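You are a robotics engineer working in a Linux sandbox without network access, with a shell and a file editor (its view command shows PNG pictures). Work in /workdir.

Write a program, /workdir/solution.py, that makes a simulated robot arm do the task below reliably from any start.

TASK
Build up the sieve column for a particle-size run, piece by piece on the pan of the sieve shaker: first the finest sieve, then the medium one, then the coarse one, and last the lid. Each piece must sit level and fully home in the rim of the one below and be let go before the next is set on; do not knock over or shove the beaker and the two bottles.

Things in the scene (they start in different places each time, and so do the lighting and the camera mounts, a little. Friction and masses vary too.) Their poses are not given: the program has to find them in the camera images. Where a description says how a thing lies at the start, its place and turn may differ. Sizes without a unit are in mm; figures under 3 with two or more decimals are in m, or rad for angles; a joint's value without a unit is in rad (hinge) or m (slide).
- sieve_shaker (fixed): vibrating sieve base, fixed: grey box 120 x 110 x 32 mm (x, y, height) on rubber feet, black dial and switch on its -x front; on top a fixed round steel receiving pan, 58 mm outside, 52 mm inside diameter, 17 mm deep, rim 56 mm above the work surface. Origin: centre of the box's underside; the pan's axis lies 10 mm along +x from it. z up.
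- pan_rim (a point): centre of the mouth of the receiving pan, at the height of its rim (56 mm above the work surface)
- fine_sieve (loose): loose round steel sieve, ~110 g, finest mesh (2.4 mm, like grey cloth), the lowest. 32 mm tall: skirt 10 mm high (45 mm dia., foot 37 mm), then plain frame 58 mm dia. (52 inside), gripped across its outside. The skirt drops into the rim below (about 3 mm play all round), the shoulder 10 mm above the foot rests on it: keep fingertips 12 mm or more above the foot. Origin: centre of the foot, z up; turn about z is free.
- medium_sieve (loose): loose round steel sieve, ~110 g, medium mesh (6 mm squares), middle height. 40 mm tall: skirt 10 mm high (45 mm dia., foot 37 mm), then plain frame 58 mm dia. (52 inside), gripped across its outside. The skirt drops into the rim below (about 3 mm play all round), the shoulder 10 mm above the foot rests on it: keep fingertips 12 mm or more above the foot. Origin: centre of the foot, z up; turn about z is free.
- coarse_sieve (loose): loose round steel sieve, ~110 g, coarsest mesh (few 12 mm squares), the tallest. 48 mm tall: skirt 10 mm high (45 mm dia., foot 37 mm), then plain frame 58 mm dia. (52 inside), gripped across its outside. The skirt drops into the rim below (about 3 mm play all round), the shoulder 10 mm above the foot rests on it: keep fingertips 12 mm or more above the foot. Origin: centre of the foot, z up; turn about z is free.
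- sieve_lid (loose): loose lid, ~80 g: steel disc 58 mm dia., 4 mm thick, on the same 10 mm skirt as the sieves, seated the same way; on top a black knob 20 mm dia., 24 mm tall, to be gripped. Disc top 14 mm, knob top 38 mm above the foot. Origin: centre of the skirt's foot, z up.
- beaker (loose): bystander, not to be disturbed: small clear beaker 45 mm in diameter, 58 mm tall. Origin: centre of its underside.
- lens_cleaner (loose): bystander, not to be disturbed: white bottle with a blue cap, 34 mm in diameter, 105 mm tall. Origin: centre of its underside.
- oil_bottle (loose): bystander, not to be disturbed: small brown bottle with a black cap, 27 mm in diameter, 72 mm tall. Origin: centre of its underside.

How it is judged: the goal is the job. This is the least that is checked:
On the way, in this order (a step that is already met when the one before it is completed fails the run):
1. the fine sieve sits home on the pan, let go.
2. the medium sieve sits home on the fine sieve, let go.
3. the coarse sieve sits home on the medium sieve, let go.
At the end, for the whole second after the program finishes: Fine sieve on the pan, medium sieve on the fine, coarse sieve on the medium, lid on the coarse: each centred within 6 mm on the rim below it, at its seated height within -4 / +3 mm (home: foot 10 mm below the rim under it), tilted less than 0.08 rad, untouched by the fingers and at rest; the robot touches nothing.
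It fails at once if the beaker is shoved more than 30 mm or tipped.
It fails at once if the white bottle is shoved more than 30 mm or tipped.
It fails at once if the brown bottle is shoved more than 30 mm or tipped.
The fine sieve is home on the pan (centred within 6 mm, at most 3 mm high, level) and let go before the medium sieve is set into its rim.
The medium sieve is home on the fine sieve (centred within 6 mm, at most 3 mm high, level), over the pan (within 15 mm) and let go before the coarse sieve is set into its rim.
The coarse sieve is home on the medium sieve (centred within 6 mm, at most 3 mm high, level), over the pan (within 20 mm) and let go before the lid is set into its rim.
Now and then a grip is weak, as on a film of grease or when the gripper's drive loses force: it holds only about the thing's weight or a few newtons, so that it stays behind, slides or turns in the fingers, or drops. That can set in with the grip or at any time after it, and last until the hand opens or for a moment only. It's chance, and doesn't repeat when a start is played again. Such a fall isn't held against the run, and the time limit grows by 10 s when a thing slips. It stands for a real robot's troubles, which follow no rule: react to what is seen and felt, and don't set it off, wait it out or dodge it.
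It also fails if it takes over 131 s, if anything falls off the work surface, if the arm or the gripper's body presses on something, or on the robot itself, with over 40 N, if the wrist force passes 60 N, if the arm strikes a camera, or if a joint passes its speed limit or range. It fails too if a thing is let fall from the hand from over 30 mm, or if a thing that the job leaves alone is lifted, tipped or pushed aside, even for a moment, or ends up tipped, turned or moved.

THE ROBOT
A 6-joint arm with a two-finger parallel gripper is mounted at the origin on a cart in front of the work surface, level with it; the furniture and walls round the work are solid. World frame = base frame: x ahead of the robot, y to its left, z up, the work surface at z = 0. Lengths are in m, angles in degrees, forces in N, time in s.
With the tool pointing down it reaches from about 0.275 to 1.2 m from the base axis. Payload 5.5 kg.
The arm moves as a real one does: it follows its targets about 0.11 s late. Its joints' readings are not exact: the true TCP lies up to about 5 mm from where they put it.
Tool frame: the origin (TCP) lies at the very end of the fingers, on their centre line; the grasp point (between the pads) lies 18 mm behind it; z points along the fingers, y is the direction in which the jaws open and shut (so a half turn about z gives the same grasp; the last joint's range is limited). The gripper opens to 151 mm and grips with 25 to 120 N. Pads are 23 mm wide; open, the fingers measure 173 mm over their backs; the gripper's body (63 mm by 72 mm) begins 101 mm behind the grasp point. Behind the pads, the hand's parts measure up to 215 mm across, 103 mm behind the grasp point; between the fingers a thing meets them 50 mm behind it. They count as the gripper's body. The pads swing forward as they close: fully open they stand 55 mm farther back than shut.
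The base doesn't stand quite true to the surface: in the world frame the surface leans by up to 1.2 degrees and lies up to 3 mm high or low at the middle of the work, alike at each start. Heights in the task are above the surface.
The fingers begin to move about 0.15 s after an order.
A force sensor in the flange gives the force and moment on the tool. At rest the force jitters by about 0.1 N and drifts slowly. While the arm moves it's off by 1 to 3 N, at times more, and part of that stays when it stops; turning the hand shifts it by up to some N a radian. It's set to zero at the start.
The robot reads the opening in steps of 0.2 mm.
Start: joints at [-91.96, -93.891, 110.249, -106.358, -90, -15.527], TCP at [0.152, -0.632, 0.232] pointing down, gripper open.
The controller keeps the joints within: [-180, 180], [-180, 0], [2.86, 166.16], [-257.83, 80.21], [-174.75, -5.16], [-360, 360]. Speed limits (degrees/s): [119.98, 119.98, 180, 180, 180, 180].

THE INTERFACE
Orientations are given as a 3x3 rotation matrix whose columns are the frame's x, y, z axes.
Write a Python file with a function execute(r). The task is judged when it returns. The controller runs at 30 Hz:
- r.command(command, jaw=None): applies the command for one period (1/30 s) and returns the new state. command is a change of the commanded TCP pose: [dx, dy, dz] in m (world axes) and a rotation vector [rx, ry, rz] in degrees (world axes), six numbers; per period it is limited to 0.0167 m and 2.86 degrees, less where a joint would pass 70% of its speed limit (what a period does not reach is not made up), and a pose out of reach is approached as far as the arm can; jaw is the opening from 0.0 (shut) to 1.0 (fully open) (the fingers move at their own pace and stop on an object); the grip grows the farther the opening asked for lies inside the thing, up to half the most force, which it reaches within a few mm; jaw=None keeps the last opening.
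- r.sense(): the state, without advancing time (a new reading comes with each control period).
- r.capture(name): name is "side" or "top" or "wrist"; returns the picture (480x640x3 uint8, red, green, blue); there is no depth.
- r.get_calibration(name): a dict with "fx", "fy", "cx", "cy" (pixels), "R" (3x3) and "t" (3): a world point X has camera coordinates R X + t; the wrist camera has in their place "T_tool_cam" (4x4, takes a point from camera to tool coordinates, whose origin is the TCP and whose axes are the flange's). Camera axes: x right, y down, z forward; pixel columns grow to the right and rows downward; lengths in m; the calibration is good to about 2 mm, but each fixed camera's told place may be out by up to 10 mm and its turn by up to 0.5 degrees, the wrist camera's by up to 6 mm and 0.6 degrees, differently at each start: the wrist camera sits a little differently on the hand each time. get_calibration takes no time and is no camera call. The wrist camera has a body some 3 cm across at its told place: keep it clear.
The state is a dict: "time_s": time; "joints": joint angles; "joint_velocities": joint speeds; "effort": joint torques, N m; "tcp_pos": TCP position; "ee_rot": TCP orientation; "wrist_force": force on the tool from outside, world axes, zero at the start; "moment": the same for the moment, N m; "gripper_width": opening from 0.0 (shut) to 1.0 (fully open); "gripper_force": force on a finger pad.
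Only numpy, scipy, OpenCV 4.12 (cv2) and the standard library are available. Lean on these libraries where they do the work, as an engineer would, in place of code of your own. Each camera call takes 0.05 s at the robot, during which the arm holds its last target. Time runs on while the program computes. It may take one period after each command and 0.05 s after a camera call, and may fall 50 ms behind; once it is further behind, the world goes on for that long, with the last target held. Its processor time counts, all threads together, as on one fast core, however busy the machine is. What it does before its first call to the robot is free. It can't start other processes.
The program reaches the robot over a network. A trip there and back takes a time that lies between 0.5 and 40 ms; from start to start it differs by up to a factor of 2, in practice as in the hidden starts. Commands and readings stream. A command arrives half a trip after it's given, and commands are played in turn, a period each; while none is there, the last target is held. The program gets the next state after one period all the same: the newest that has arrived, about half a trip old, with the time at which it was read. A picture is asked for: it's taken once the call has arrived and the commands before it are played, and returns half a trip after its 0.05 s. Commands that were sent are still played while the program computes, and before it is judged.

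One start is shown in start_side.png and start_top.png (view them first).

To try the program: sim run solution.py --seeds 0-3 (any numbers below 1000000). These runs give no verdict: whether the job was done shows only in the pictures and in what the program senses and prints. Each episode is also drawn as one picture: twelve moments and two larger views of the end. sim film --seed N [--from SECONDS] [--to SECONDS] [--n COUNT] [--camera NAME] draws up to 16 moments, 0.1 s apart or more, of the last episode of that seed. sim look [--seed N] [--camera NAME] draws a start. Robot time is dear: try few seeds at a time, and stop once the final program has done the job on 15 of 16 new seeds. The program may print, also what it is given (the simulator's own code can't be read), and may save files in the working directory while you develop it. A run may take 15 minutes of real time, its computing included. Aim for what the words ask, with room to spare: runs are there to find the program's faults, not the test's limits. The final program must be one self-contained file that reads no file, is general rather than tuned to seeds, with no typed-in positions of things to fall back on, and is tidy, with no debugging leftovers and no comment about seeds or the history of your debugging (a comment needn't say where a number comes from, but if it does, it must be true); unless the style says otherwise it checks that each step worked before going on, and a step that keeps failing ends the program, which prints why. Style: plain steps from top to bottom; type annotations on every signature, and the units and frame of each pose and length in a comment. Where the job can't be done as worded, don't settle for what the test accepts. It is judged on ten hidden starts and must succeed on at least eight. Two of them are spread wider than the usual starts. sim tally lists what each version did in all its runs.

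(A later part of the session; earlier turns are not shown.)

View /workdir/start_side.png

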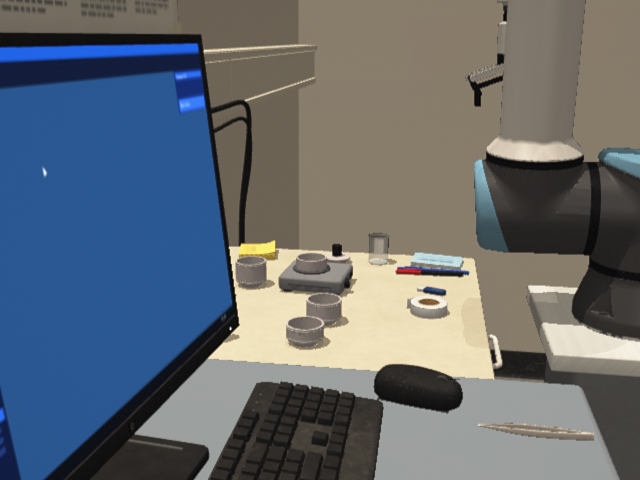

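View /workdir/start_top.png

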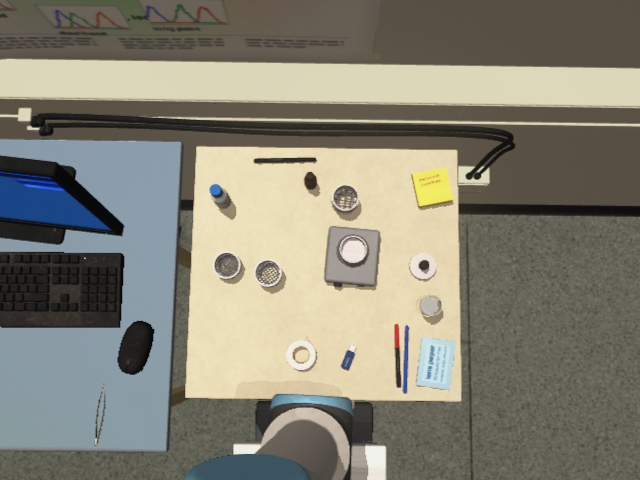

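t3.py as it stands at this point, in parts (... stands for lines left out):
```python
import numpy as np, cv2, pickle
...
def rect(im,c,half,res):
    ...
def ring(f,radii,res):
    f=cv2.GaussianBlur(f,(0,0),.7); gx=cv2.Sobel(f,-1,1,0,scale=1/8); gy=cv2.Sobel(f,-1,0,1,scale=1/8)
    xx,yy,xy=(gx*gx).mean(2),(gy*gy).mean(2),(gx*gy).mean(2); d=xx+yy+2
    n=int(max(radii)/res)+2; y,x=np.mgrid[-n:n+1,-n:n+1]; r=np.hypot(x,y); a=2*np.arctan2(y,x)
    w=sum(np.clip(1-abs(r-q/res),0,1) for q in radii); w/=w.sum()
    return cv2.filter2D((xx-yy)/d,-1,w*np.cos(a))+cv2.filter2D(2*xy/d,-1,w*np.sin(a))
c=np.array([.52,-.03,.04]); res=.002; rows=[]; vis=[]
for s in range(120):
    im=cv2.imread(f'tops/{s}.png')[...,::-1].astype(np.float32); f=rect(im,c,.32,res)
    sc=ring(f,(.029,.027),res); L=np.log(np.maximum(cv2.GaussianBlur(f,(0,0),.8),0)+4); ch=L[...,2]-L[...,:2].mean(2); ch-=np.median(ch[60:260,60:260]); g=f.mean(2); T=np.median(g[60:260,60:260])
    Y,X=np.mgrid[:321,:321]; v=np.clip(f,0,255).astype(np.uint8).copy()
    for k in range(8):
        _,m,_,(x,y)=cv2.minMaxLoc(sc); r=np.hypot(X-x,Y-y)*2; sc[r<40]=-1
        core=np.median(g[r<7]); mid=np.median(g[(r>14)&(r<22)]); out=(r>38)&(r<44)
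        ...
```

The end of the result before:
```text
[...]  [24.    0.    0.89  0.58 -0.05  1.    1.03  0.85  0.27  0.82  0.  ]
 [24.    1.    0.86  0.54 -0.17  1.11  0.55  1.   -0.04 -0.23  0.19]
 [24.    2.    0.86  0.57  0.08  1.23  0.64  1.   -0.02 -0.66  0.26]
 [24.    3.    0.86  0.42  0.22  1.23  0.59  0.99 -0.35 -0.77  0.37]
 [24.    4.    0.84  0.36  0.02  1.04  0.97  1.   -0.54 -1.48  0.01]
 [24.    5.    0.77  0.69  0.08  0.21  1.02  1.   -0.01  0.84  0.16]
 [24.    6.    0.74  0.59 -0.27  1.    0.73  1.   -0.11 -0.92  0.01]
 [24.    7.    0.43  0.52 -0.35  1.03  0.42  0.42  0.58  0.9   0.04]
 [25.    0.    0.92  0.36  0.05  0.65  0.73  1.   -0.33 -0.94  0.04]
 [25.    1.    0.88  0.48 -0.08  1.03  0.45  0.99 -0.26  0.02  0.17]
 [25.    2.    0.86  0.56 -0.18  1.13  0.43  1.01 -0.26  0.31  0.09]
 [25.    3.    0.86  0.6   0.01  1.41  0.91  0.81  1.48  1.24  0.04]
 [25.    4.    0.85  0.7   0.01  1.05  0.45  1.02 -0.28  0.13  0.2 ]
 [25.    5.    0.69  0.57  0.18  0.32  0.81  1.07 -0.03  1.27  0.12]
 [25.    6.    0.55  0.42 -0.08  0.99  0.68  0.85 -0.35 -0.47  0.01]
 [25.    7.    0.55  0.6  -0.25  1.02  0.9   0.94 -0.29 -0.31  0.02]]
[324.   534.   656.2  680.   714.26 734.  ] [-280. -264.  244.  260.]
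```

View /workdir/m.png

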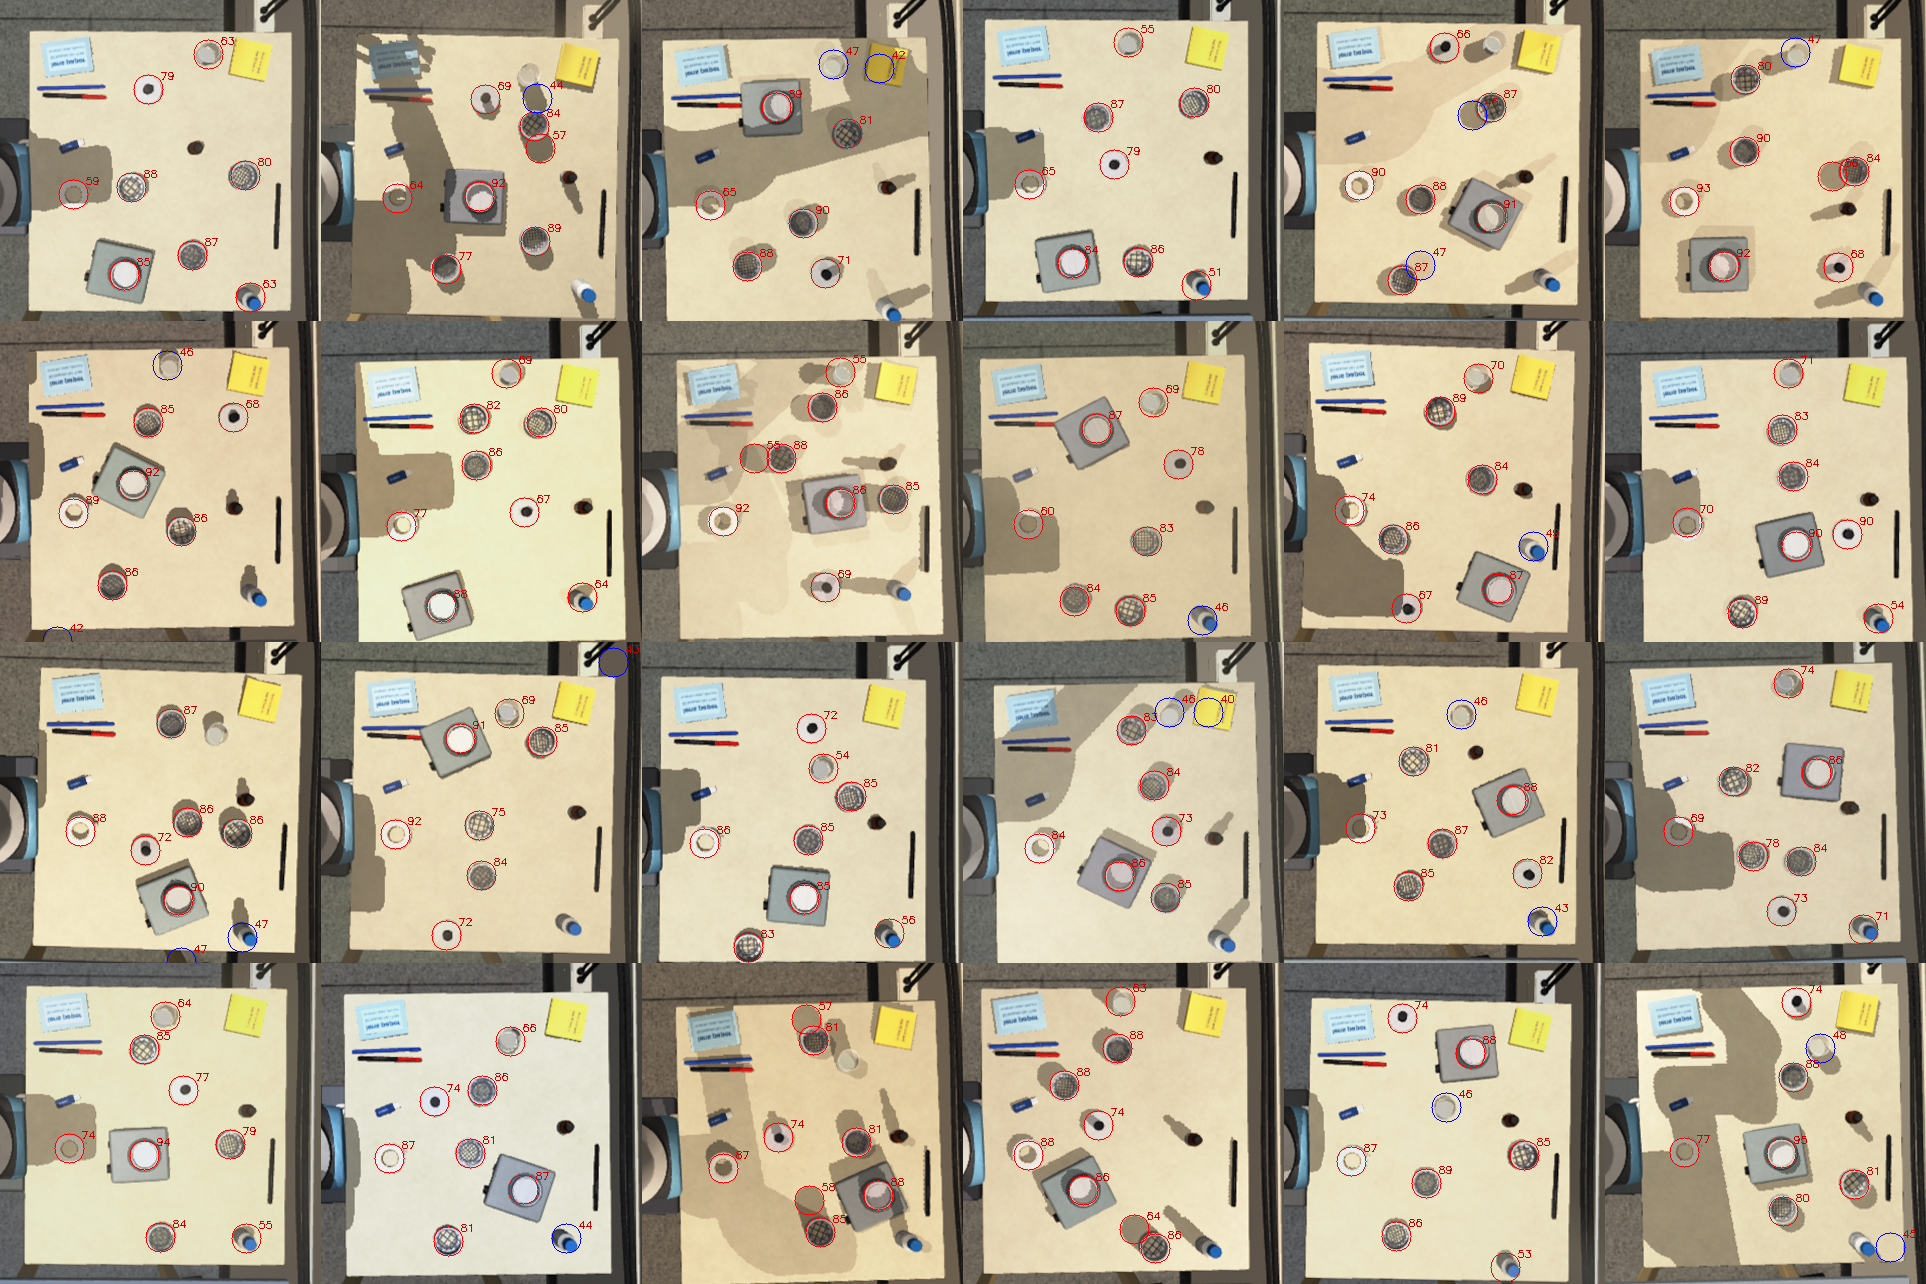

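```bash
cd /workdir; cat > solution.py <<'E'
"""Stack the fine, medium and coarse sieves and the lid on the pan of the sieve shaker.

The top camera finds the things roughly. The wrist camera, corrected against the
fingertips it sees, measures each rim before it is gripped, in the hand, and after it
is let go. The force sensor ends each set-down.

Lengths are in m, angles in degrees, forces in N and times in s. Points are in the world
(base) frame unless a comment says otherwise. A piece's place is the centre of its top
circle: a sieve's rim or the top of the lid's disc.
"""
from dataclasses import dataclass
from itertools import permutations
from typing import Any, Callable

import cv2
import numpy as np
from scipy.ndimage import map_coordinates
from scipy.optimize import least_squares
from scipy.spatial.transform import Rotation

Array = np.ndarray
Circle = tuple[float, float, str]  # radius (m), height over the top circle (m), side seen

RATE = 30  # control periods a second
UP = np.array([0.0, 0.0, 1.0])  # world frame

# The hand; lengths in m, tool frame.
MAX_OPENING = 0.151
OPEN = 0.076  # opening for looking, and for reaching round a sieve
SQUEEZE = 0.010  # how far inside a piece the jaws are sent
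PAD_HALF_WIDTH = 0.0115  # along x
FINGER_LINK = 0.080  # radius on which the pads swing
TIP_OVER_FOOT = 0.020  # height of the fingertips over the foot of a gripped piece

# The cell; lengths in m, world frame.
WORK_CENTRE = np.array([0.52, -0.03, 0.03])  # middle of the square searched from above
WORK_HALF = 0.29  # half the side of that square
DUCT_X = 0.745  # front of the cable duct on the wall
DUCT_Z = 0.22  # the duct and its cables hang no lower than this
LOOK_Z = 0.125  # TCP height at which the fingers pass over the tallest bottle
PARK = np.array([0.28, -0.44, 0.20])  # TCP place that leaves the top camera's view free
FACING = 180.0  # yaw at which the wrist camera is on the side away from the wall

SKIRT = 0.010  # m, depth to which a piece drops into the rim below
RADIUS = 0.029  # m, of the pan, the sieves and the lid
ATTEMPTS = 5


@dataclass(frozen=True)
class Kind:
    """What is known of a thing beforehand."""
    name: str
    height: float  # m, top circle over the foot (pan: over the work surface)
    grip_width: float  # m
    mesh: float  # m, pitch of the mesh; 0 without one
    circles: tuple[Circle, ...]  # its circular edges


SIEVE_EDGES = ((0.02915, 0.0, "all"), (0.026, 0.0, "all"))
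PAN = Kind("pan", 0.056, 0.058, 0.0, ((0.0287, 0.0, "all"), (0.02615, 0.0, "all")))
FINE = Kind("fine sieve", 0.032, 0.058, 0.0024, SIEVE_EDGES)
MEDIUM = Kind("medium sieve", 0.040, 0.058, 0.006, SIEVE_EDGES)
COARSE = Kind("coarse sieve", 0.048, 0.058, 0.012, SIEVE_EDGES)
LID = Kind("lid", 0.014, 0.020, 0.0, ((0.029, 0.0, "all"), (0.029, -0.004, "near"),
                                      (0.010, 0.0, "near"), (0.010, 0.024, "far")))
SIEVES = (FINE, MEDIUM, COARSE)


class Retry(Exception):
    """A step did not work, but may when tried again."""


class GiveUp(Exception):
    """The job cannot be finished."""


# ---------------------------------------------------------------- pictures

@dataclass
class View:
    """A picture and the camera that took it."""
    picture: Array  # red, green, blue; 0 to 255
    lens: Array  # 3x3 intrinsic matrix, pixels
    pose: Array  # 4x4, camera to world, m

    def matrix(self) -> Array:
        """The 3x4 projection from the world (m) to pixels."""
        return self.lens @ np.linalg.inv(self.pose)[:3]

    def project(self, points: Array) -> Array:
        """Pixels of world points (m)."""
        matrix = self.matrix()
        pixels = points @ matrix[:, :3].T + matrix[:, 3]
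        return pixels[..., :2] / pixels[..., 2:]

    def along_ray(self, point: Array, z: float) -> Array:
        """The world point at height z (m) that is seen at the same pixel as point."""
        eye = self.pose[:3, 3]
        return eye + (point - eye) * (z - eye[2]) / (point[2] - eye[2])

    def flatten(self, centre: Array, half: float, step: float) -> Array:
        """The level square of half side `half` (m) about centre (world, m), at `step` m
        a pixel. Columns run along world x and rows along world y."""
        n = round(half / step)
        grid = np.array([[step, 0, centre[0] - n * step], [0, step, centre[1] - n * step],
                         [0, 0, centre[2]], [0, 0, 1]])
        return cv2.warpPerspective(self.picture, self.matrix() @ grid, (2 * n + 1, 2 * n + 1),
                                   flags=cv2.INTER_LINEAR | cv2.WARP_INVERSE_MAP,
                                   borderMode=cv2.BORDER_REPLICATE).astype(np.float32)


def lens_of(calibration: dict[str, Any]) -> Array:
    """The 3x3 intrinsic matrix, pixels."""
    return np.array([[calibration["fx"], 0, calibration["cx"]],
                     [0, calibration["fy"], calibration["cy"]], [0, 0, 1.0]])


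def edge_tensor(picture: Array) -> tuple[Array, Array, Array]:
    """The xx, yy and xy products of the colour gradient, (grey levels a pixel) squared."""
    smooth = cv2.GaussianBlur(picture.astype(np.float32), (0, 0), 0.7)
    gx = cv2.Sobel(smooth, -1, 1, 0, scale=1 / 8)
    gy = cv2.Sobel(smooth, -1, 0, 1, scale=1 / 8)
    mean = np.full((1, 3), 1 / 3)
    return tuple(cv2.transform(product, mean) for product in (gx * gx, gy * gy, gx * gy))


def ring_match(flat: Array, radii: list[float]) -> Array:
    """How well rings of these radii (pixels) fit the edges about each pixel, -1 to 1.
    Only the edges' directions count, so a rim in shadow scores like a lit one."""
    xx, yy, xy = edge_tensor(flat)
    strength = xx + yy + 1
    n = int(max(radii)) + 2
    y, x = np.mgrid[-n:n + 1, -n:n + 1]
    weight = sum(np.clip(1 - abs(np.hypot(x, y) - radius), 0, 1) for radius in radii)
    weight /= weight.sum()
    angle = 2 * np.arctan2(y, x)
    return (cv2.filter2D((xx - yy) / strength, -1, weight * np.cos(angle))
            + cv2.filter2D(2 * xy / strength, -1, weight * np.sin(angle)))


def search_circle(views: list[View], kind: Kind, guess: Array, spread: float,
                  depth: float) -> Array:
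    """The best place (world, m) for a level top circle, within `spread` m sideways and
    `depth` m up or down of guess."""
    step = 0.0006  # m a pixel
    radii = [radius / step for radius, _, side in kind.circles if side == "all"]
    n = round(spread / step)
    best, place = -np.inf, guess
    for dz in np.linspace(-depth, depth, 2 * round(depth / 0.003) + 1):
        centre = guess + dz * UP
        match = sum(ring_match(view.flatten(centre, spread + RADIUS + 0.003, step), radii)
                    for view in views)
        middle = len(match) // 2
        _, score, _, (x, y) = cv2.minMaxLoc(match[middle - n:middle + n + 1,
                                                  middle - n:middle + n + 1])
        if score > best:
            best, place = score, centre + step * np.array([x - n, y - n, 0])
    return place


def nearest_edges(tensor: tuple[Array, Array, Array], pixels: Array, normals: Array,
                  reach: float) -> tuple[Array, Array]:
    """The edge within `reach` pixels of each pixel along its normal, and a weight, 0 to 1."""
    shifts = np.arange(-reach - 0.5, reach + 0.6, 0.5)
    line = pixels[:, None] + shifts[:, None] * normals[:, None]
    xx, yy, xy = (map_coordinates(part, [line[..., 1], line[..., 0]], order=1) for part in tensor)
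    nx, ny = normals[:, :1], normals[:, 1:]
    across = np.maximum(nx * nx * xx + 2 * nx * ny * xy + ny * ny * yy, 0)
    aligned = np.clip((2 * across - xx - yy) / (xx + yy + 1), 0, 1)[:, 1:-1] ** 2
    slope = np.sqrt(across)
    peak = (slope[:, 1:-1] > slope[:, :-2]) & (slope[:, 1:-1] >= slope[:, 2:])
    weights = peak * aligned * np.exp(-0.5 * (shifts[1:-1] / reach) ** 2)
    rows, best = np.arange(len(pixels)), weights.argmax(axis=1)
    before, at, after = (slope[rows, best + k] for k in range(3))
    fraction = np.clip((before - after) / np.minimum(before - 2 * at + after, -1e-6), -1, 1)
    return pixels + (shifts[best + 1] + fraction / 4)[:, None] * normals, weights[rows, best]


@dataclass
class Fit:
    """A measured pose of a thing."""
    centre: Array  # of the top circle; world, m
    axis: Array  # unit vector from the foot to the top; world
    support: float  # share of the model's edge points that were found in the pictures

    @property
    def tilt(self) -> float:
        """Degrees from upright."""
        return float(np.degrees(np.arccos(self.axis[2])))


def fit_circles(views: list[View], kind: Kind, start: Array) -> Fit:
    """Fit the thing's circular edges to the pictures, from a start (world, m) close by."""
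    turn = np.linspace(0, 2 * np.pi, 72, endpoint=False)
    outward = np.column_stack([np.cos(turn), np.sin(turn), 0 * turn])
    models = []  # for each view: edge points and their tangents; thing's frame, m
    for view in views:
        towards = outward @ (view.pose[:3, 3] - start)
        points, tangents = [], []
        for radius, height, side in kind.circles:
            seen = {"all": towards > -np.inf, "near": towards > radius + 0.02,
                    "far": towards < radius}[side]
            points.append(radius * outward[seen] + height * UP)
            tangents.append(np.cross(UP, outward[seen]))
        models.append((np.vstack(points), np.vstack(tangents)))
    tensors = [edge_tensor(view.picture) for view in views]

    def placed(pose: Array, points: Array) -> Array:
        """World points (m) for a pose: centre (world, m), then turns about x and y (rad)."""
        return Rotation.from_rotvec([*pose[3:], 0]).apply(points) + pose[:3]

    def misfit(pose: Array) -> Array:
        """Weighted distances to the edges in pixels, and a light pull towards level."""
        gaps = [weights * np.sum((view.project(placed(pose, points)) - edges) * normals, axis=1)
                for view, (points, _), (edges, weights, normals) in zip(views, models, found)]
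        return np.concatenate(gaps + [5 * pose[3:]])

    pose = np.r_[start, 0.0, 0.0]
    for reach in (2.5, 2.0, 1.5):
        found = []
        for view, tensor, (points, tangents) in zip(views, tensors, models):
            pixels = view.project(placed(pose, points))
            along = view.project(placed(pose, points + 1e-4 * tangents)) - pixels
            normals = along[:, ::-1] * [1, -1] / np.linalg.norm(along, axis=1)[:, None]
            found.append((*nearest_edges(tensor, pixels, normals, reach), normals))
        pose = least_squares(misfit, pose, loss="cauchy", f_scale=0.5, ftol=1e-4,
                             x_scale=[1e-3] * 3 + [0.03] * 2).x
    weights = np.concatenate([weights for _, weights, _ in found])
    support = np.mean((weights > 0.3) & (abs(misfit(pose)[:-2]) < weights))
    return Fit(pose[:3], placed(pose, UP) - pose[:3], float(support))


def measure(views: list[View], kind: Kind, guess: Array, spread: float, depth: float) -> Fit:
    """Find a thing within `spread` m sideways and `depth` m up or down of guess (world, m)."""
    return fit_circles(views, kind, search_circle(views, kind, guess, spread, depth))


def mesh_strengths(view: View, rim: Array) -> Array:
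    """How strongly the fine, medium and coarse pitch show in the sieve at rim (world, m)."""
    step, half = 0.0004, 0.020  # m a pixel, m
    mesh = np.array([rim[0], rim[1], SKIRT])  # world, m
    middle = (mesh + view.along_ray(rim, SKIRT)) / 2  # of the part that the rim leaves in view
    grey = np.log(view.flatten(middle, half, step).mean(axis=2) + 4)
    window = cv2.createHanningWindow(grey.shape, cv2.CV_32F)
    grey -= np.average(grey, weights=window)
    size = 512
    spectrum = abs(np.fft.fft2(grey * window, (size, size))) / window.sum()
    turn = np.radians(np.arange(180))
    strengths = []
    for kind in SIEVES:
        cycles = size * step / kind.mesh * np.linspace(0.94, 1.06, 7)[:, None]
        ring = map_coordinates(spectrum, [cycles * np.sin(turn), cycles * np.cos(turn)],
                               order=1, mode="grid-wrap")
        strengths.append(np.minimum(ring[:, :90], ring[:, 90:]).max())  # both sets of wires
    return np.array(strengths)


def pad_retreat(opening: float) -> float:
    """How far (m) the fingertips stand behind the TCP at this opening (m)."""
    return FINGER_LINK - float(np.sqrt(FINGER_LINK ** 2 - (opening / 2 + 0.0005) ** 2))


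def correct_mount(pictures: list[Array], lens: Array, mount: Array, opening: float) -> Array:
    """The wrist camera's pose (4x4, camera to tool, m), moved so that the pads' corners
    project where they are seen. The pictures share one opening (m) but not their background."""
    grey = np.max([picture.mean(axis=2) for picture in pictures], axis=0)
    half_gap = opening / 2 + 0.0003  # m, as the pads appear in the picture
    corners = np.array([[PAD_HALF_WIDTH, side * half_gap, -pad_retreat(opening)]
                        for side in (-1, 1)])  # tool frame, m
    seen = []
    for side, (u, v) in zip((-1, 1), View(grey, lens, mount).project(corners).astype(int)):
        patch = grey[v - 35:v + 66, u - 35:u + 36][:, ::side]  # the finger lies to the right
        level = np.percentile(patch, [5, 80]).mean()
        dark = np.nonzero((patch < level).sum(axis=1) > 8)[0]
        if len(dark) == 0 or not 5 < dark[0] < 65:
            raise GiveUp("the wrist camera does not see the fingertips")
        rows = np.arange(dark[0] + 5, dark[0] + 30)
        column = np.polyval(np.polyfit(rows, [crossing(patch[k], level) for k in rows], 1), dark[0])
        row = np.median([crossing(patch[:, k], level) for k in round(column) + np.arange(9, 15)
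                         if k < patch.shape[1]])
        seen.append([u + side * (column - 35), v + row - 35])

    def moved(change: Array) -> Array:
        """The mount shifted (tool frame, m) and rolled about its line of sight (rad)."""
        pose = mount.copy()
        pose[:3, 3] += change[:3]
        pose[:3, :3] = pose[:3, :3] @ Rotation.from_rotvec(change[3] * UP).as_matrix()
        return pose

    change = least_squares(lambda x: (View(grey, lens, moved(x)).project(corners) - seen).ravel(),
                           np.zeros(4)).x
    if np.linalg.norm(change[:3]) > 0.015:
        raise GiveUp("the fingertips are not where the wrist camera's calibration allows")
    return moved(change)


def crossing(profile: Array, level: float) -> float:
    """The index, with its fraction, at which a profile first falls below level."""
    k = max(int(np.argmax(profile < level)), 1)
    return k - (level - profile[k]) / max(profile[k - 1] - profile[k], 1e-6)


# ---------------------------------------------------------------- the view from above

@dataclass
class Spot:
    """A round thing of the pieces' size in the top picture."""
    place: Array  # world, m, at the height of WORK_CENTRE
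    roundness: float  # ring match, up to 1
    core: float  # brightness of its middle over that of the rest; low for the lid's knob
    texture: float  # high for a mesh
    surround: float  # blueness round it; high for the shaker's grey box


TOP_STEP = 0.002  # m a pixel in the flattened top picture


def top_maps(view: View) -> tuple[Array, Array, Array, Array]:
    """The flattened top picture, its brightness and blueness against the work surface's,
    and each pixel's x and y (world, m). Shadows hardly change the blueness."""
    flat = view.flatten(WORK_CENTRE, WORK_HALF + 0.03, TOP_STEP)
    grey = flat.mean(axis=2)
    colour = np.log(cv2.GaussianBlur(flat, (0, 0), 0.8) + 4)
    blue = colour[..., 2] - colour[..., :2].mean(axis=2)
    inner = np.s_[60:-60, 60:-60]
    ticks = (np.arange(len(flat)) - len(flat) // 2) * TOP_STEP
    places = np.dstack(np.meshgrid(ticks, ticks)) + WORK_CENTRE[:2]
    return flat, grey / np.median(grey[inner]), blue - np.median(blue[inner]), places


def find_spots(view: View) -> list[Spot]:
    """The round things of the pieces' size in the top picture."""
    flat, grey, blue, places = top_maps(view)
    match = ring_match(flat, [0.029 / TOP_STEP, 0.027 / TOP_STEP])
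    detail = abs(cv2.Laplacian(grey, -1))
    spots = []
    while match.max() > 0.45 and len(spots) < 12:
        _, roundness, _, (x, y) = cv2.minMaxLoc(match)
        distance = np.linalg.norm(places - places[y, x], axis=2)  # m
        match[distance < 0.04] = -1
        body = grey[(distance > 0.014) & (distance < 0.022)]
        spots.append(Spot(np.r_[places[y, x], WORK_CENTRE[2]], roundness,
                          np.median(grey[distance < 0.007]) / np.percentile(body, 70),
                          np.median(detail[distance < 0.014]) / np.median(body),
                          np.percentile(blue[(distance > 0.038) & (distance < 0.044)], 25)))
    return spots


def name_spots(spots: list[Spot]) -> tuple[Spot, Spot, list[Spot]]:
    """Pick out the pan, the lid and the three sieves."""
    clear = [spot for spot in spots if spot.roundness > 0.55]
    if len(clear) < 5:
        raise GiveUp("the top camera does not show the pan, the lid and three sieves")
    lid = min(clear, key=lambda spot: spot.core - spot.roundness)
    clear = [spot for spot in clear if spot is not lid]
    pan = max(clear, key=lambda spot: min(spot.surround, 0.1) * 5 + spot.roundness - spot.texture)
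    clear = [spot for spot in clear if spot is not pan]
    clear.sort(key=lambda spot: -spot.roundness - 3 * min(spot.texture, 0.1))
    return pan, lid, clear[:3]


def find_clutter(view: View, pan: Spot, pieces: list[Spot]) -> Array:
    """Rows of x, y and the greatest likely height (world, m) of all else on the surface."""
    _, grey, blue, places = top_maps(view)

    def bulky(mask: Array, pixels: int) -> Array:
        """The mask without its parts that are narrower than so many pixels."""
        disc = cv2.getStructuringElement(cv2.MORPH_ELLIPSE, (pixels, pixels))
        return cv2.morphologyEx(mask.astype(np.uint8), cv2.MORPH_OPEN, disc) > 0

    def within(spot: Spot, radius: float) -> Array:
        """The pixels within radius (m) of a spot."""
        return np.linalg.norm(places - spot.place[:2], axis=2) < radius

    dark = grey < 0.33
    something = (blue > 0.025) | dark
    something &= np.abs(places - WORK_CENTRE[:2]).max(axis=2) < WORK_HALF - 0.02
    for piece in pieces:
        something &= ~within(piece, RADIUS + 0.009)
    heights = np.zeros(grey.shape)
    heights[bulky(something, 2)] = 0.020  # pens, tape
    heights[bulky(something, 9)] = 0.060  # the beaker
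    heights[something & within(pan, 0.090)] = 0.042  # the shaker's box
    bottle = bulky(dark & something, 7).astype(np.uint8)
    heights[cv2.dilate(bottle, np.ones((7, 7))) > 0] = 0.074  # the brown bottle
    rows = [np.column_stack([places[heights > 0], heights[heights > 0]])]
    _, _, stats, centres = cv2.connectedComponentsWithStats(bulky(blue > 0.55, 8).astype(np.uint8))
    for area, (x, y) in zip(stats[1:, cv2.CC_STAT_AREA], centres[1:]):
        if area < 300:  # the white bottle's blue cap
            cap = view.along_ray(np.r_[places[round(y), round(x)], WORK_CENTRE[2]], 0.1)
            rows.append(outline(cap, 0.019, 0.107))
    return np.vstack(rows)


def outline(centre: Array, radius: float, height: float) -> Array:
    """Rows of x, y and height (world, m) round an upright cylinder."""
    turn = np.linspace(0, 2 * np.pi, 24, endpoint=False)
    return np.column_stack([centre[0] + radius * np.cos(turn), centre[1] + radius * np.sin(turn),
                            np.full(len(turn), height)])


# ---------------------------------------------------------------- the arm

def pointing_down(yaw: float) -> Rotation:
    """Tool to world with the fingers down and tool x, the camera's side, at yaw degrees."""
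    return Rotation.from_euler("xz", [180, yaw], degrees=True)


class Arm:
    """The robot, with the pose last commanded."""

    def __init__(self, r: Any) -> None:
        self.r = r
        self.state = r.sense()
        self.position = np.array(self.state["tcp_pos"])  # TCP; world, m
        self.rotation = Rotation.from_matrix(self.state["ee_rot"])  # tool to world
        self.jaw = MAX_OPENING  # m
        calibration = r.get_calibration("wrist")
        self.lens = lens_of(calibration)
        self.mount = np.array(calibration["T_tool_cam"])  # camera to tool, m

    @property
    def opening(self) -> float:
        """Measured, m."""
        return self.state["gripper_width"] * MAX_OPENING

    def step(self, shift: Array, turn: Array = np.zeros(3)) -> None:
        """One period: shift (m) and turn (rotation vector, degrees), both in world axes."""
        self.position = self.position + shift
        self.rotation = Rotation.from_rotvec(turn, degrees=True) * self.rotation
        self.state = self.r.command([*shift, *turn], self.jaw / MAX_OPENING)

    def wait(self, seconds: float) -> None:
        """Hold the commanded pose."""
        for _ in range(round(seconds * RATE)):
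            self.step(np.zeros(3))

    def move(self, goal: Array, rotation: Rotation | None = None, speed: float = 0.35,
             watch: Callable[[], None] | None = None) -> None:
        """Go straight to goal (TCP; world, m) and rotation (tool to world) at up to
        `speed` m/s, calling watch after each period."""
        shift = goal - self.position
        turn = np.zeros(3)
        if rotation is not None:
            turn = (rotation * self.rotation.inv()).as_rotvec(degrees=True)
        distance = np.linalg.norm(shift)
        seconds = max(np.pi / 2 * distance / speed, np.pi / 2 * np.linalg.norm(turn) / 65,
                      1.8 * np.sqrt(distance), 0.1)
        for share in np.diff(-np.cos(np.linspace(0, np.pi, round(seconds * RATE) + 2))) / 2:
            self.step(share * shift, share * turn)
            if watch:
                watch()

    def move_to_height(self, z: float, speed: float = 0.25,
                       watch: Callable[[], None] | None = None) -> None:
        """Go straight up or down to TCP height z (world, m)."""
        self.move(np.r_[self.position[:2], z], speed=speed, watch=watch)

    def settle(self) -> None:
        """Wait for the arm to stand still, and take up any command it could not follow."""
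        self.wait(0.2)
        for _ in range(RATE):
            if np.abs(self.state["joint_velocities"]).max() < 0.5:
                break
            self.step(np.zeros(3))
        if np.linalg.norm(self.state["tcp_pos"] - self.position) > 0.002:
            self.position = np.array(self.state["tcp_pos"])
            self.rotation = Rotation.from_matrix(self.state["ee_rot"])

    def set_jaw(self, opening: float) -> None:
        """Send the jaws to an opening (m) and wait until they stop."""
        self.jaw = opening
        self.wait(0.3)
        for _ in range(RATE // 2):
            before = self.opening
            self.wait(0.1)
            if abs(self.opening - before) < 0.0003:
                break

    def look(self) -> tuple[Array, Array]:
        """A wrist picture at rest, and the tool's pose (4x4, tool to world, m)."""
        self.settle()
        picture = self.r.capture("wrist")
        self.state = self.r.sense()
        tool = np.eye(4)
        tool[:3, :3], tool[:3, 3] = self.state["ee_rot"], self.state["tcp_pos"]
        return picture, tool

    def view(self) -> View:
        """A wrist view at rest."""
        picture, tool = self.look()
        return View(picture, self.lens, tool @ self.mount)

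    def top_view(self) -> View:
        """A view from the top camera."""
        calibration = self.r.get_calibration("top")
        world_to_camera = np.eye(4)
        world_to_camera[:3, :3], world_to_camera[:3, 3] = calibration["R"], calibration["t"]
        return View(self.r.capture("top"), lens_of(calibration), np.linalg.inv(world_to_camera))

    def lower_to_contact(self, expected: float, beyond: float) -> Array | None:
        """Creep down until something bears the piece, at most `beyond` m past TCP height
        `expected` (world, m). Returns the contact force (world, N), or None without contact."""
        self.settle()
        forces = [np.array(self.state["wrist_force"])]
        while self.position[2] > expected - beyond:
            speed = 0.006 if self.position[2] > expected + 0.002 else 0.0035  # m/s
            self.step(-speed / RATE * UP)
            forces.append(np.array(self.state["wrist_force"]))
            force = forces[-1] - np.median(forces[-20:], axis=0)
            if np.linalg.norm(force) > 3:
                self.step((self.state["tcp_pos"][2] - self.position[2]) * UP)
                return force
        return None


# ---------------------------------------------------------------- planning

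@dataclass
class Scene:
    """Where things are."""
    places: dict[Kind, Array]  # top circles of the pieces not yet stacked; world, m
    column: Array  # centre of the column's top rim; world, m
    clutter: Array  # rows of x, y, height; world, m
    top_error: Array  # to be added to a place from the top camera; world, m

    def obstacles(self, but: Kind | None) -> Array:
        """Rows of x, y and height (world, m) of everything but one piece."""
        rows = [self.clutter, outline(self.column, RADIUS, self.column[2])]
        rows += [outline(place, RADIUS, max(place[2], 0.04))
                 for kind, place in self.places.items() if kind is not but]
        return np.vstack(rows)


def free_yaw(obstacles: Array, tips: Array, highest: float, liked: float) -> float:
    """The yaw (degrees) nearest to `liked` that leaves the open hand the most room, with
    its fingertips coming down to tips (world, m) from TCP height `highest` (world, m)."""
    near = obstacles[(np.linalg.norm(obstacles[:, :2] - tips[:2], axis=1) < 0.12)
                     & (obstacles[:, 2] > tips[2] - 0.004)]
    wall_x = DUCT_X if highest + 0.08 > DUCT_Z else DUCT_X + 0.03
    wall = [[wall_x, tips[1] + dy, 1.0] for dy in np.linspace(-0.1, 0.1, 41)]
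    near = np.vstack([near, wall]) - tips
    # Half sizes (tool x, y; m) of the knuckles for tall things, else of the fingertips.
    half = np.where(near[:, 2:] > 0.030, [0.024, OPEN / 2 + 0.042], [0.013, OPEN / 2 + 0.018])

    def merit(yaw: float) -> float:
        """The room (m), counted up to 20 mm, less a little for turning."""
        gap = abs(pointing_down(yaw).inv().apply(near)[:, :2]) - half
        room = np.linalg.norm(np.maximum(gap, 0), axis=1) + np.minimum(gap.max(axis=1), 0)
        return min(room.min(), 0.020) - 5e-5 * abs(yaw - liked)

    return float(max(FACING + np.arange(-85, 86, 5), key=merit))


def passing_height(obstacles: Array, start: Array, goal: Array) -> float:
    """The TCP height (world, m) at which hand and piece clear the way from start to goal."""
    way = goal[:2] - start[:2]
    offsets = obstacles[:, :2] - start[:2]
    share = np.clip(offsets @ way / max(way @ way, 1e-9), 0, 1)
    distance = np.linalg.norm(offsets - share[:, None] * way, axis=1)
    under_piece = obstacles[distance < 0.060, 2].max(initial=0) + TIP_OVER_FOOT
    under_knuckles = obstacles[distance < 0.100, 2].max(initial=0) - 0.030
    return max(under_piece, under_knuckles) + 0.014


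# ---------------------------------------------------------------- steps of the job

def fly(arm: Arm, goal: Array, yaw: float, column_top: float) -> None:
    """Take the empty hand to goal (TCP; world, m), above the bottles and above a column
    whose top is at column_top (world, m)."""
    height = max(LOOK_Z, column_top + 0.02)
    if arm.position[2] < height - 0.002:
        arm.move_to_height(height)
    arm.move(np.r_[goal[:2], max(goal[2], height)], pointing_down(yaw))
    if goal[2] < height:
        arm.move(goal)


def viewpoint(place: Array) -> Array:
    """The TCP place (world, m) from which to look at a top circle at place (world, m)."""
    return np.array([min(place[0], DUCT_X - 0.07), place[1], max(place[2] + 0.05, LOOK_Z)])


def inspect(arm: Arm, kind: Kind, guess: Array, yaw: float, column_top: float) -> Fit:
    """Measure a thing near guess (world, m) from two sides, with the hand empty."""
    arm.jaw = OPEN
    aside = np.array([0, np.copysign(0.03, arm.position[1] - guess[1]), 0])  # world, m
    fly(arm, viewpoint(guess) + aside, yaw, column_top)
    views = [arm.view()]
    arm.move(viewpoint(guess) - aside)
    views.append(arm.view())
    fit = measure(views, kind, guess, 0.02, 0.009)
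    print(f"{arm.state['time_s']:.1f} inspect", kind.name, (fit.centre * 1e3).round(1), round(fit.tilt, 1), round(fit.support, 2))  # DEV
    return fit


def survey(arm: Arm) -> Scene:
    """Find everything from above, then visit it with the wrist camera, which corrects that
    camera's mount and tells the sieves apart."""
    top = arm.top_view()
    pan, lid, sieves = name_spots(find_spots(top))
    spots = [pan, lid, *sieves]
    assumed = [PAN, LID, MEDIUM, MEDIUM, MEDIUM]
    guesses = [top.along_ray(spot.place, kind.height) for spot, kind in zip(spots, assumed)]

    arm.jaw = OPEN
    looks = {}
    for k in np.argsort([guess[1] for guess in guesses]):
        fly(arm, viewpoint(guesses[k]), FACING, PAN.height)
        looks[k] = arm.look()
    told = arm.mount  # DEV
    arm.mount = correct_mount([picture for picture, _ in looks.values()], arm.lens, arm.mount,
                              arm.opening)
    print("mount", ((arm.mount - told)[:3, 3] * 1e3).round(1))  # DEV
    views = [View(looks[k][0], arm.lens, looks[k][1] @ arm.mount) for k in range(len(spots))]
    fits = [measure([view], kind, guess, 0.03, 0.015 if kind is MEDIUM else 0.006)
            for view, kind, guess in zip(views, assumed, guesses)]
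    for f, g in zip(fits, guesses): print("survey", (f.centre * 1e3).round(1), ((f.centre - g) * 1e3).round(1), round(f.tilt, 1), round(f.support, 2))  # DEV
    if min(fit.support for fit in fits) < 0.3:
        raise GiveUp("the wrist camera does not confirm what the top camera found")

    strengths = np.array([mesh_strengths(views[k], fits[k].centre) for k in (2, 3, 4)])
    print((strengths * 100).round(1).tolist())  # DEV
    heights = np.array([fit.centre[2] for fit in fits[2:]])
    nominal = np.array([kind.height for kind in SIEVES])
    order = max(permutations(range(3)), key=lambda rows: (
        np.log(strengths[rows, range(3)]).sum()
        - np.sum(((heights[list(rows)] - nominal) / 0.010) ** 2)))
    places = {kind: fits[2 + k].centre for kind, k in zip(SIEVES, order)}
    places[LID] = fits[1].centre
    error = np.median([fit.centre - guess for fit, guess in zip(fits, guesses)], axis=0) * [1, 1, 0]
    return Scene(places, fits[0].centre, find_clutter(top, pan, [lid, *sieves]) + error, error)


def in_hand(arm: Arm, kind: Kind, expected: Array) -> tuple[Array, Fit]:
    """The gripped piece's top circle relative to the TCP (tool frame, m), looked for near
    `expected` (tool frame, m), and the fit it comes from."""
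    view = arm.view()
    tcp = arm.state["tcp_pos"]
    fit = measure([view], kind, tcp + arm.rotation.apply(expected), 0.008, 0.009)
    offset = arm.rotation.inv().apply(fit.centre - tcp)
    print(f"{arm.state['time_s']:.1f} hand", (offset * 1e3).round(1), (expected * 1e3).round(1), round(fit.tilt, 1), round(fit.support, 2), round(arm.opening * 1e3, 1), round(arm.state["gripper_force"], 1))  # DEV
    return offset, fit


def check_grip(arm: Arm, kind: Kind) -> None:
    """Raise Retry unless the jaws stand at the piece's width."""
    if abs(arm.opening - kind.grip_width) > 0.004:
        raise Retry("it is not between the fingers")


def pick(arm: Arm, scene: Scene, kind: Kind, liked_yaw: float) -> Array:
    """Grip a piece and lift it just clear. Returns its place in the hand (tool frame, m)."""
    guess = scene.places[kind]
    tips = guess + (TIP_OVER_FOOT - kind.height) * UP
    yaw = free_yaw(scene.obstacles(kind), tips, viewpoint(guess)[2], liked_yaw)
    print("yaw", yaw)  # DEV
    fit = inspect(arm, kind, guess, yaw, scene.column[2])
    if fit.support < 0.4:
        raise Retry("it is not where it was")
    scene.places[kind] = fit.centre

    grip = fit.centre + (TIP_OVER_FOOT - kind.height - pad_retreat(kind.grip_width)) * UP
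    arm.jaw = kind.grip_width + 0.018
    arm.move(np.r_[grip[:2], arm.position[2]])
    arm.move(grip, speed=0.15)
    arm.settle()
    arm.set_jaw(kind.grip_width - SQUEEZE)
    check_grip(arm, kind)
    held, _ = in_hand(arm, kind, arm.rotation.inv().apply(fit.centre - grip))
    arm.move(grip + 0.008 * UP)
    lifted, _ = in_hand(arm, kind, held)
    if np.linalg.norm(lifted - held) > 0.003:
        raise Retry("it slid in the fingers as it was lifted")
    return lifted


def place(arm: Arm, scene: Scene, kind: Kind, held: Array, yaw: float) -> None:
    """Carry the gripped piece (at `held`; tool frame, m) to the column and seat it."""
    def watch() -> None:
        """Stop as soon as the piece is gone."""
        check_grip(arm, kind)

    seated = scene.column + (kind.height - SKIRT) * UP  # its top circle; world, m
    rotation = pointing_down(yaw)
    height = passing_height(scene.obstacles(kind), arm.position, seated)
    arm.move_to_height(height, watch=watch)
    arm.move(np.r_[(seated - rotation.apply(held))[:2], height], rotation, 0.25, watch)
    held, fit = in_hand(arm, kind, held)
    home = seated - rotation.apply(held)  # TCP; world, m
    arm.move(home + (SKIRT + 0.002) * UP, speed=0.08, watch=watch)
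    force = arm.lower_to_contact(home[2], 0.004)
    print(f"{arm.state['time_s']:.1f} contact", None if force is None else force.round(1), round((arm.position[2] - home[2]) * 1e3, 1))  # DEV
    scene.places[kind] = arm.position + rotation.apply(held)


def let_go(arm: Arm, kind: Kind) -> None:
    """Open the jaws and rise clear of the piece."""
    arm.set_jaw(kind.grip_width + 0.018)
    if arm.opening < kind.grip_width + 0.010:
        raise GiveUp("the jaws do not open")
    arm.move_to_height(max(arm.position[2] + 0.05, LOOK_Z))


def stack(arm: Arm, scene: Scene, kind: Kind, yaw: float) -> None:
    """Set one piece on the column and see that it is home."""
    for _ in range(ATTEMPTS):
        try:
            held = pick(arm, scene, kind, yaw)
            place(arm, scene, kind, held, yaw)
            let_go(arm, kind)
            seated = scene.column + (kind.height - SKIRT) * UP
            fit = inspect(arm, kind, seated, yaw, seated[2] + 0.024)
            error = fit.centre - seated
            print("seat error", (error * 1e3).round(1))  # DEV
            if fit.support < 0.4 or np.linalg.norm(error[:2]) > 0.005 or abs(error[2]) > 0.004:
                raise Retry("it is not home")
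            scene.column = fit.centre
            del scene.places[kind]
            return
        except Retry as trouble:
            print(f"{kind.name}: {trouble}")
            let_go(arm, kind)
    raise GiveUp(f"the {kind.name} was not seated in {ATTEMPTS} attempts")


def execute(r: Any) -> None:
    """Build the column."""
    arm = Arm(r)
    try:
        scene = survey(arm)
        tips = scene.column + (TIP_OVER_FOOT - SKIRT) * UP
        yaw = free_yaw(scene.obstacles(None), tips, 0.21, FACING)
        pan = inspect(arm, PAN, scene.column, yaw, PAN.height)
        if pan.support < 0.4:
            raise GiveUp("the pan's rim cannot be made out")
        scene.column = pan.centre
        for kind in (*SIEVES, LID):
            stack(arm, scene, kind, yaw)
            print(f"{kind.name}: home")
    except GiveUp as reason:
        print(f"Stopped: {reason}")
E
cat > wrap.py <<'E'

import pickle as _pk, os as _os, time as _tm
_exec = execute
class _Log:
    def __init__(s, r):
        s.r = r; s.buf = []
        key = int(abs(r.get_calibration('top')['t'][0]) * 1e7) % 100000
        s.f = open(f'logs/{key}.pkl', 'wb'); print('log', key)
        _pk.dump({n: r.get_calibration(n) for n in ('top', 'side', 'wrist')}, s.f)
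    def sense(s): return s.r.sense()
    def get_calibration(s, n): return s.r.get_calibration(n)
    def command(s, c, j=None):
        st = s.r.command(c, j); _pk.dump(('s', st, j), s.f); s.f.flush(); return st
    def capture(s, n):
        im = s.r.capture(n); _pk.dump((n, s.r.sense(), im), s.f); s.f.flush(); return im
def execute(r):
    np.set_printoptions(suppress=True)
    _exec(_Log(r))
E
cat > go.sh <<'E'
cd /workdir; mkdir -p logs; cat solution.py wrap.py > dev.py; sim run dev.py --seeds $1
E
cat > t4.py <<'E'
from solution import *
import pickle
np.set_printoptions(precision=2,suppress=True,linewidth=200)
cal,_=pickle.load(open('d/p0.pkl','rb')); C=cal['top']; T=np.eye(4); T[:3,:3]=C['R']; T[:3,3]=C['t']
vis=[];F=[]
for s in range(120):
    v=View(cv2.imread(f'tops/{s}.png')[...,::-1].copy(),lens_of(C),np.linalg.inv(T))
    sp=find_spots(v); pan,lid,sv=name_spots(sp); rest=[x for x in sp if x.roundness>.55 and not any(x is y for y in [pan,lid,*sv])]
    F.append([lid.core,lid.roundness,pan.surround,pan.roundness,pan.texture,min(x.texture for x in sv),min(x.roundness for x in sv),min(x.core for x in sv),max([x.roundness+3*min(x.texture,.1) for x in rest]+[0]),min(x.roundness+3*min(x.texture,.1) for x in sv),max(x.place[0] for x in [lid,*sv]),pan.place[0]])
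    cl=find_clutter(v,pan,[lid,*sv]); im=top_maps(v)[0].astype(np.uint8)
    px=lambda p:tuple(np.round((p[:2]-WORK_CENTRE[:2])/.002+160).astype(int))
    for p in cl:
        x,y=px(p)
        if 0<=x<321 and 0<=y<321 and ((x+y)%2 or p[2]>.1): im[y,x]={.02:(0,255,0),.06:(255,0,255),.042:(0,255,255),.074:(255,0,0),.107:(255,0,0)}[round(p[2],3)]
    sc=Scene({k:x.place*[1,1,0]+[0,0,.04] for k,x in zip((*SIEVES,LID),[*sv,lid])},pan.place*[1,1,0]+[0,0,.056],cl,0)
    for k,p in list(sc.places.items())+[(None,sc.column)]:
        yw=free_yaw(sc.obstacles(k),np.r_[p[:2],.02 if k else .066],.125 if k else .21,180); R=pointing_down(yw)
        cv2.polylines(im,[np.array([px(p+R.apply([a*.024,b*.08,0])) for a,b in ((1,1),(1,-1),(-1,-1),(-1,1))])],True,(0,0,255))
    vis.append(im)
print(np.percentile(F,[0,2,50,98,100],axis=0).round(3)*100)
cv2.imwrite('m.png',np.vstack([np.hstack(vis[i:i+6]) for i in range(10,40,6)])[...,::-1])
E
python3 t4.py
```

View /workdir/m.png

```text
[[ 11.8  67.    2.7  82.5   0.    4.3  75.1  70.8  79.3 102.6  52.4  39.2]
 [ 13.3  69.    8.3  84.1   0.1   5.8  75.7  76.2  81.2 104.2  55.9  41.9]
 [ 22.1  82.9  14.9  88.5   0.6  11.8  84.9  97.   96.4 113.9  64.4  53.3]
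 [ 37.5  93.4  19.6  96.8   2.7  18.2  88.3 103.6 107.7 118.3  71.   66.9]
 [ 50.5  95.2  20.5  98.3   4.   20.   90.  104.9 108.9 120.   72.4  68. ]]
```

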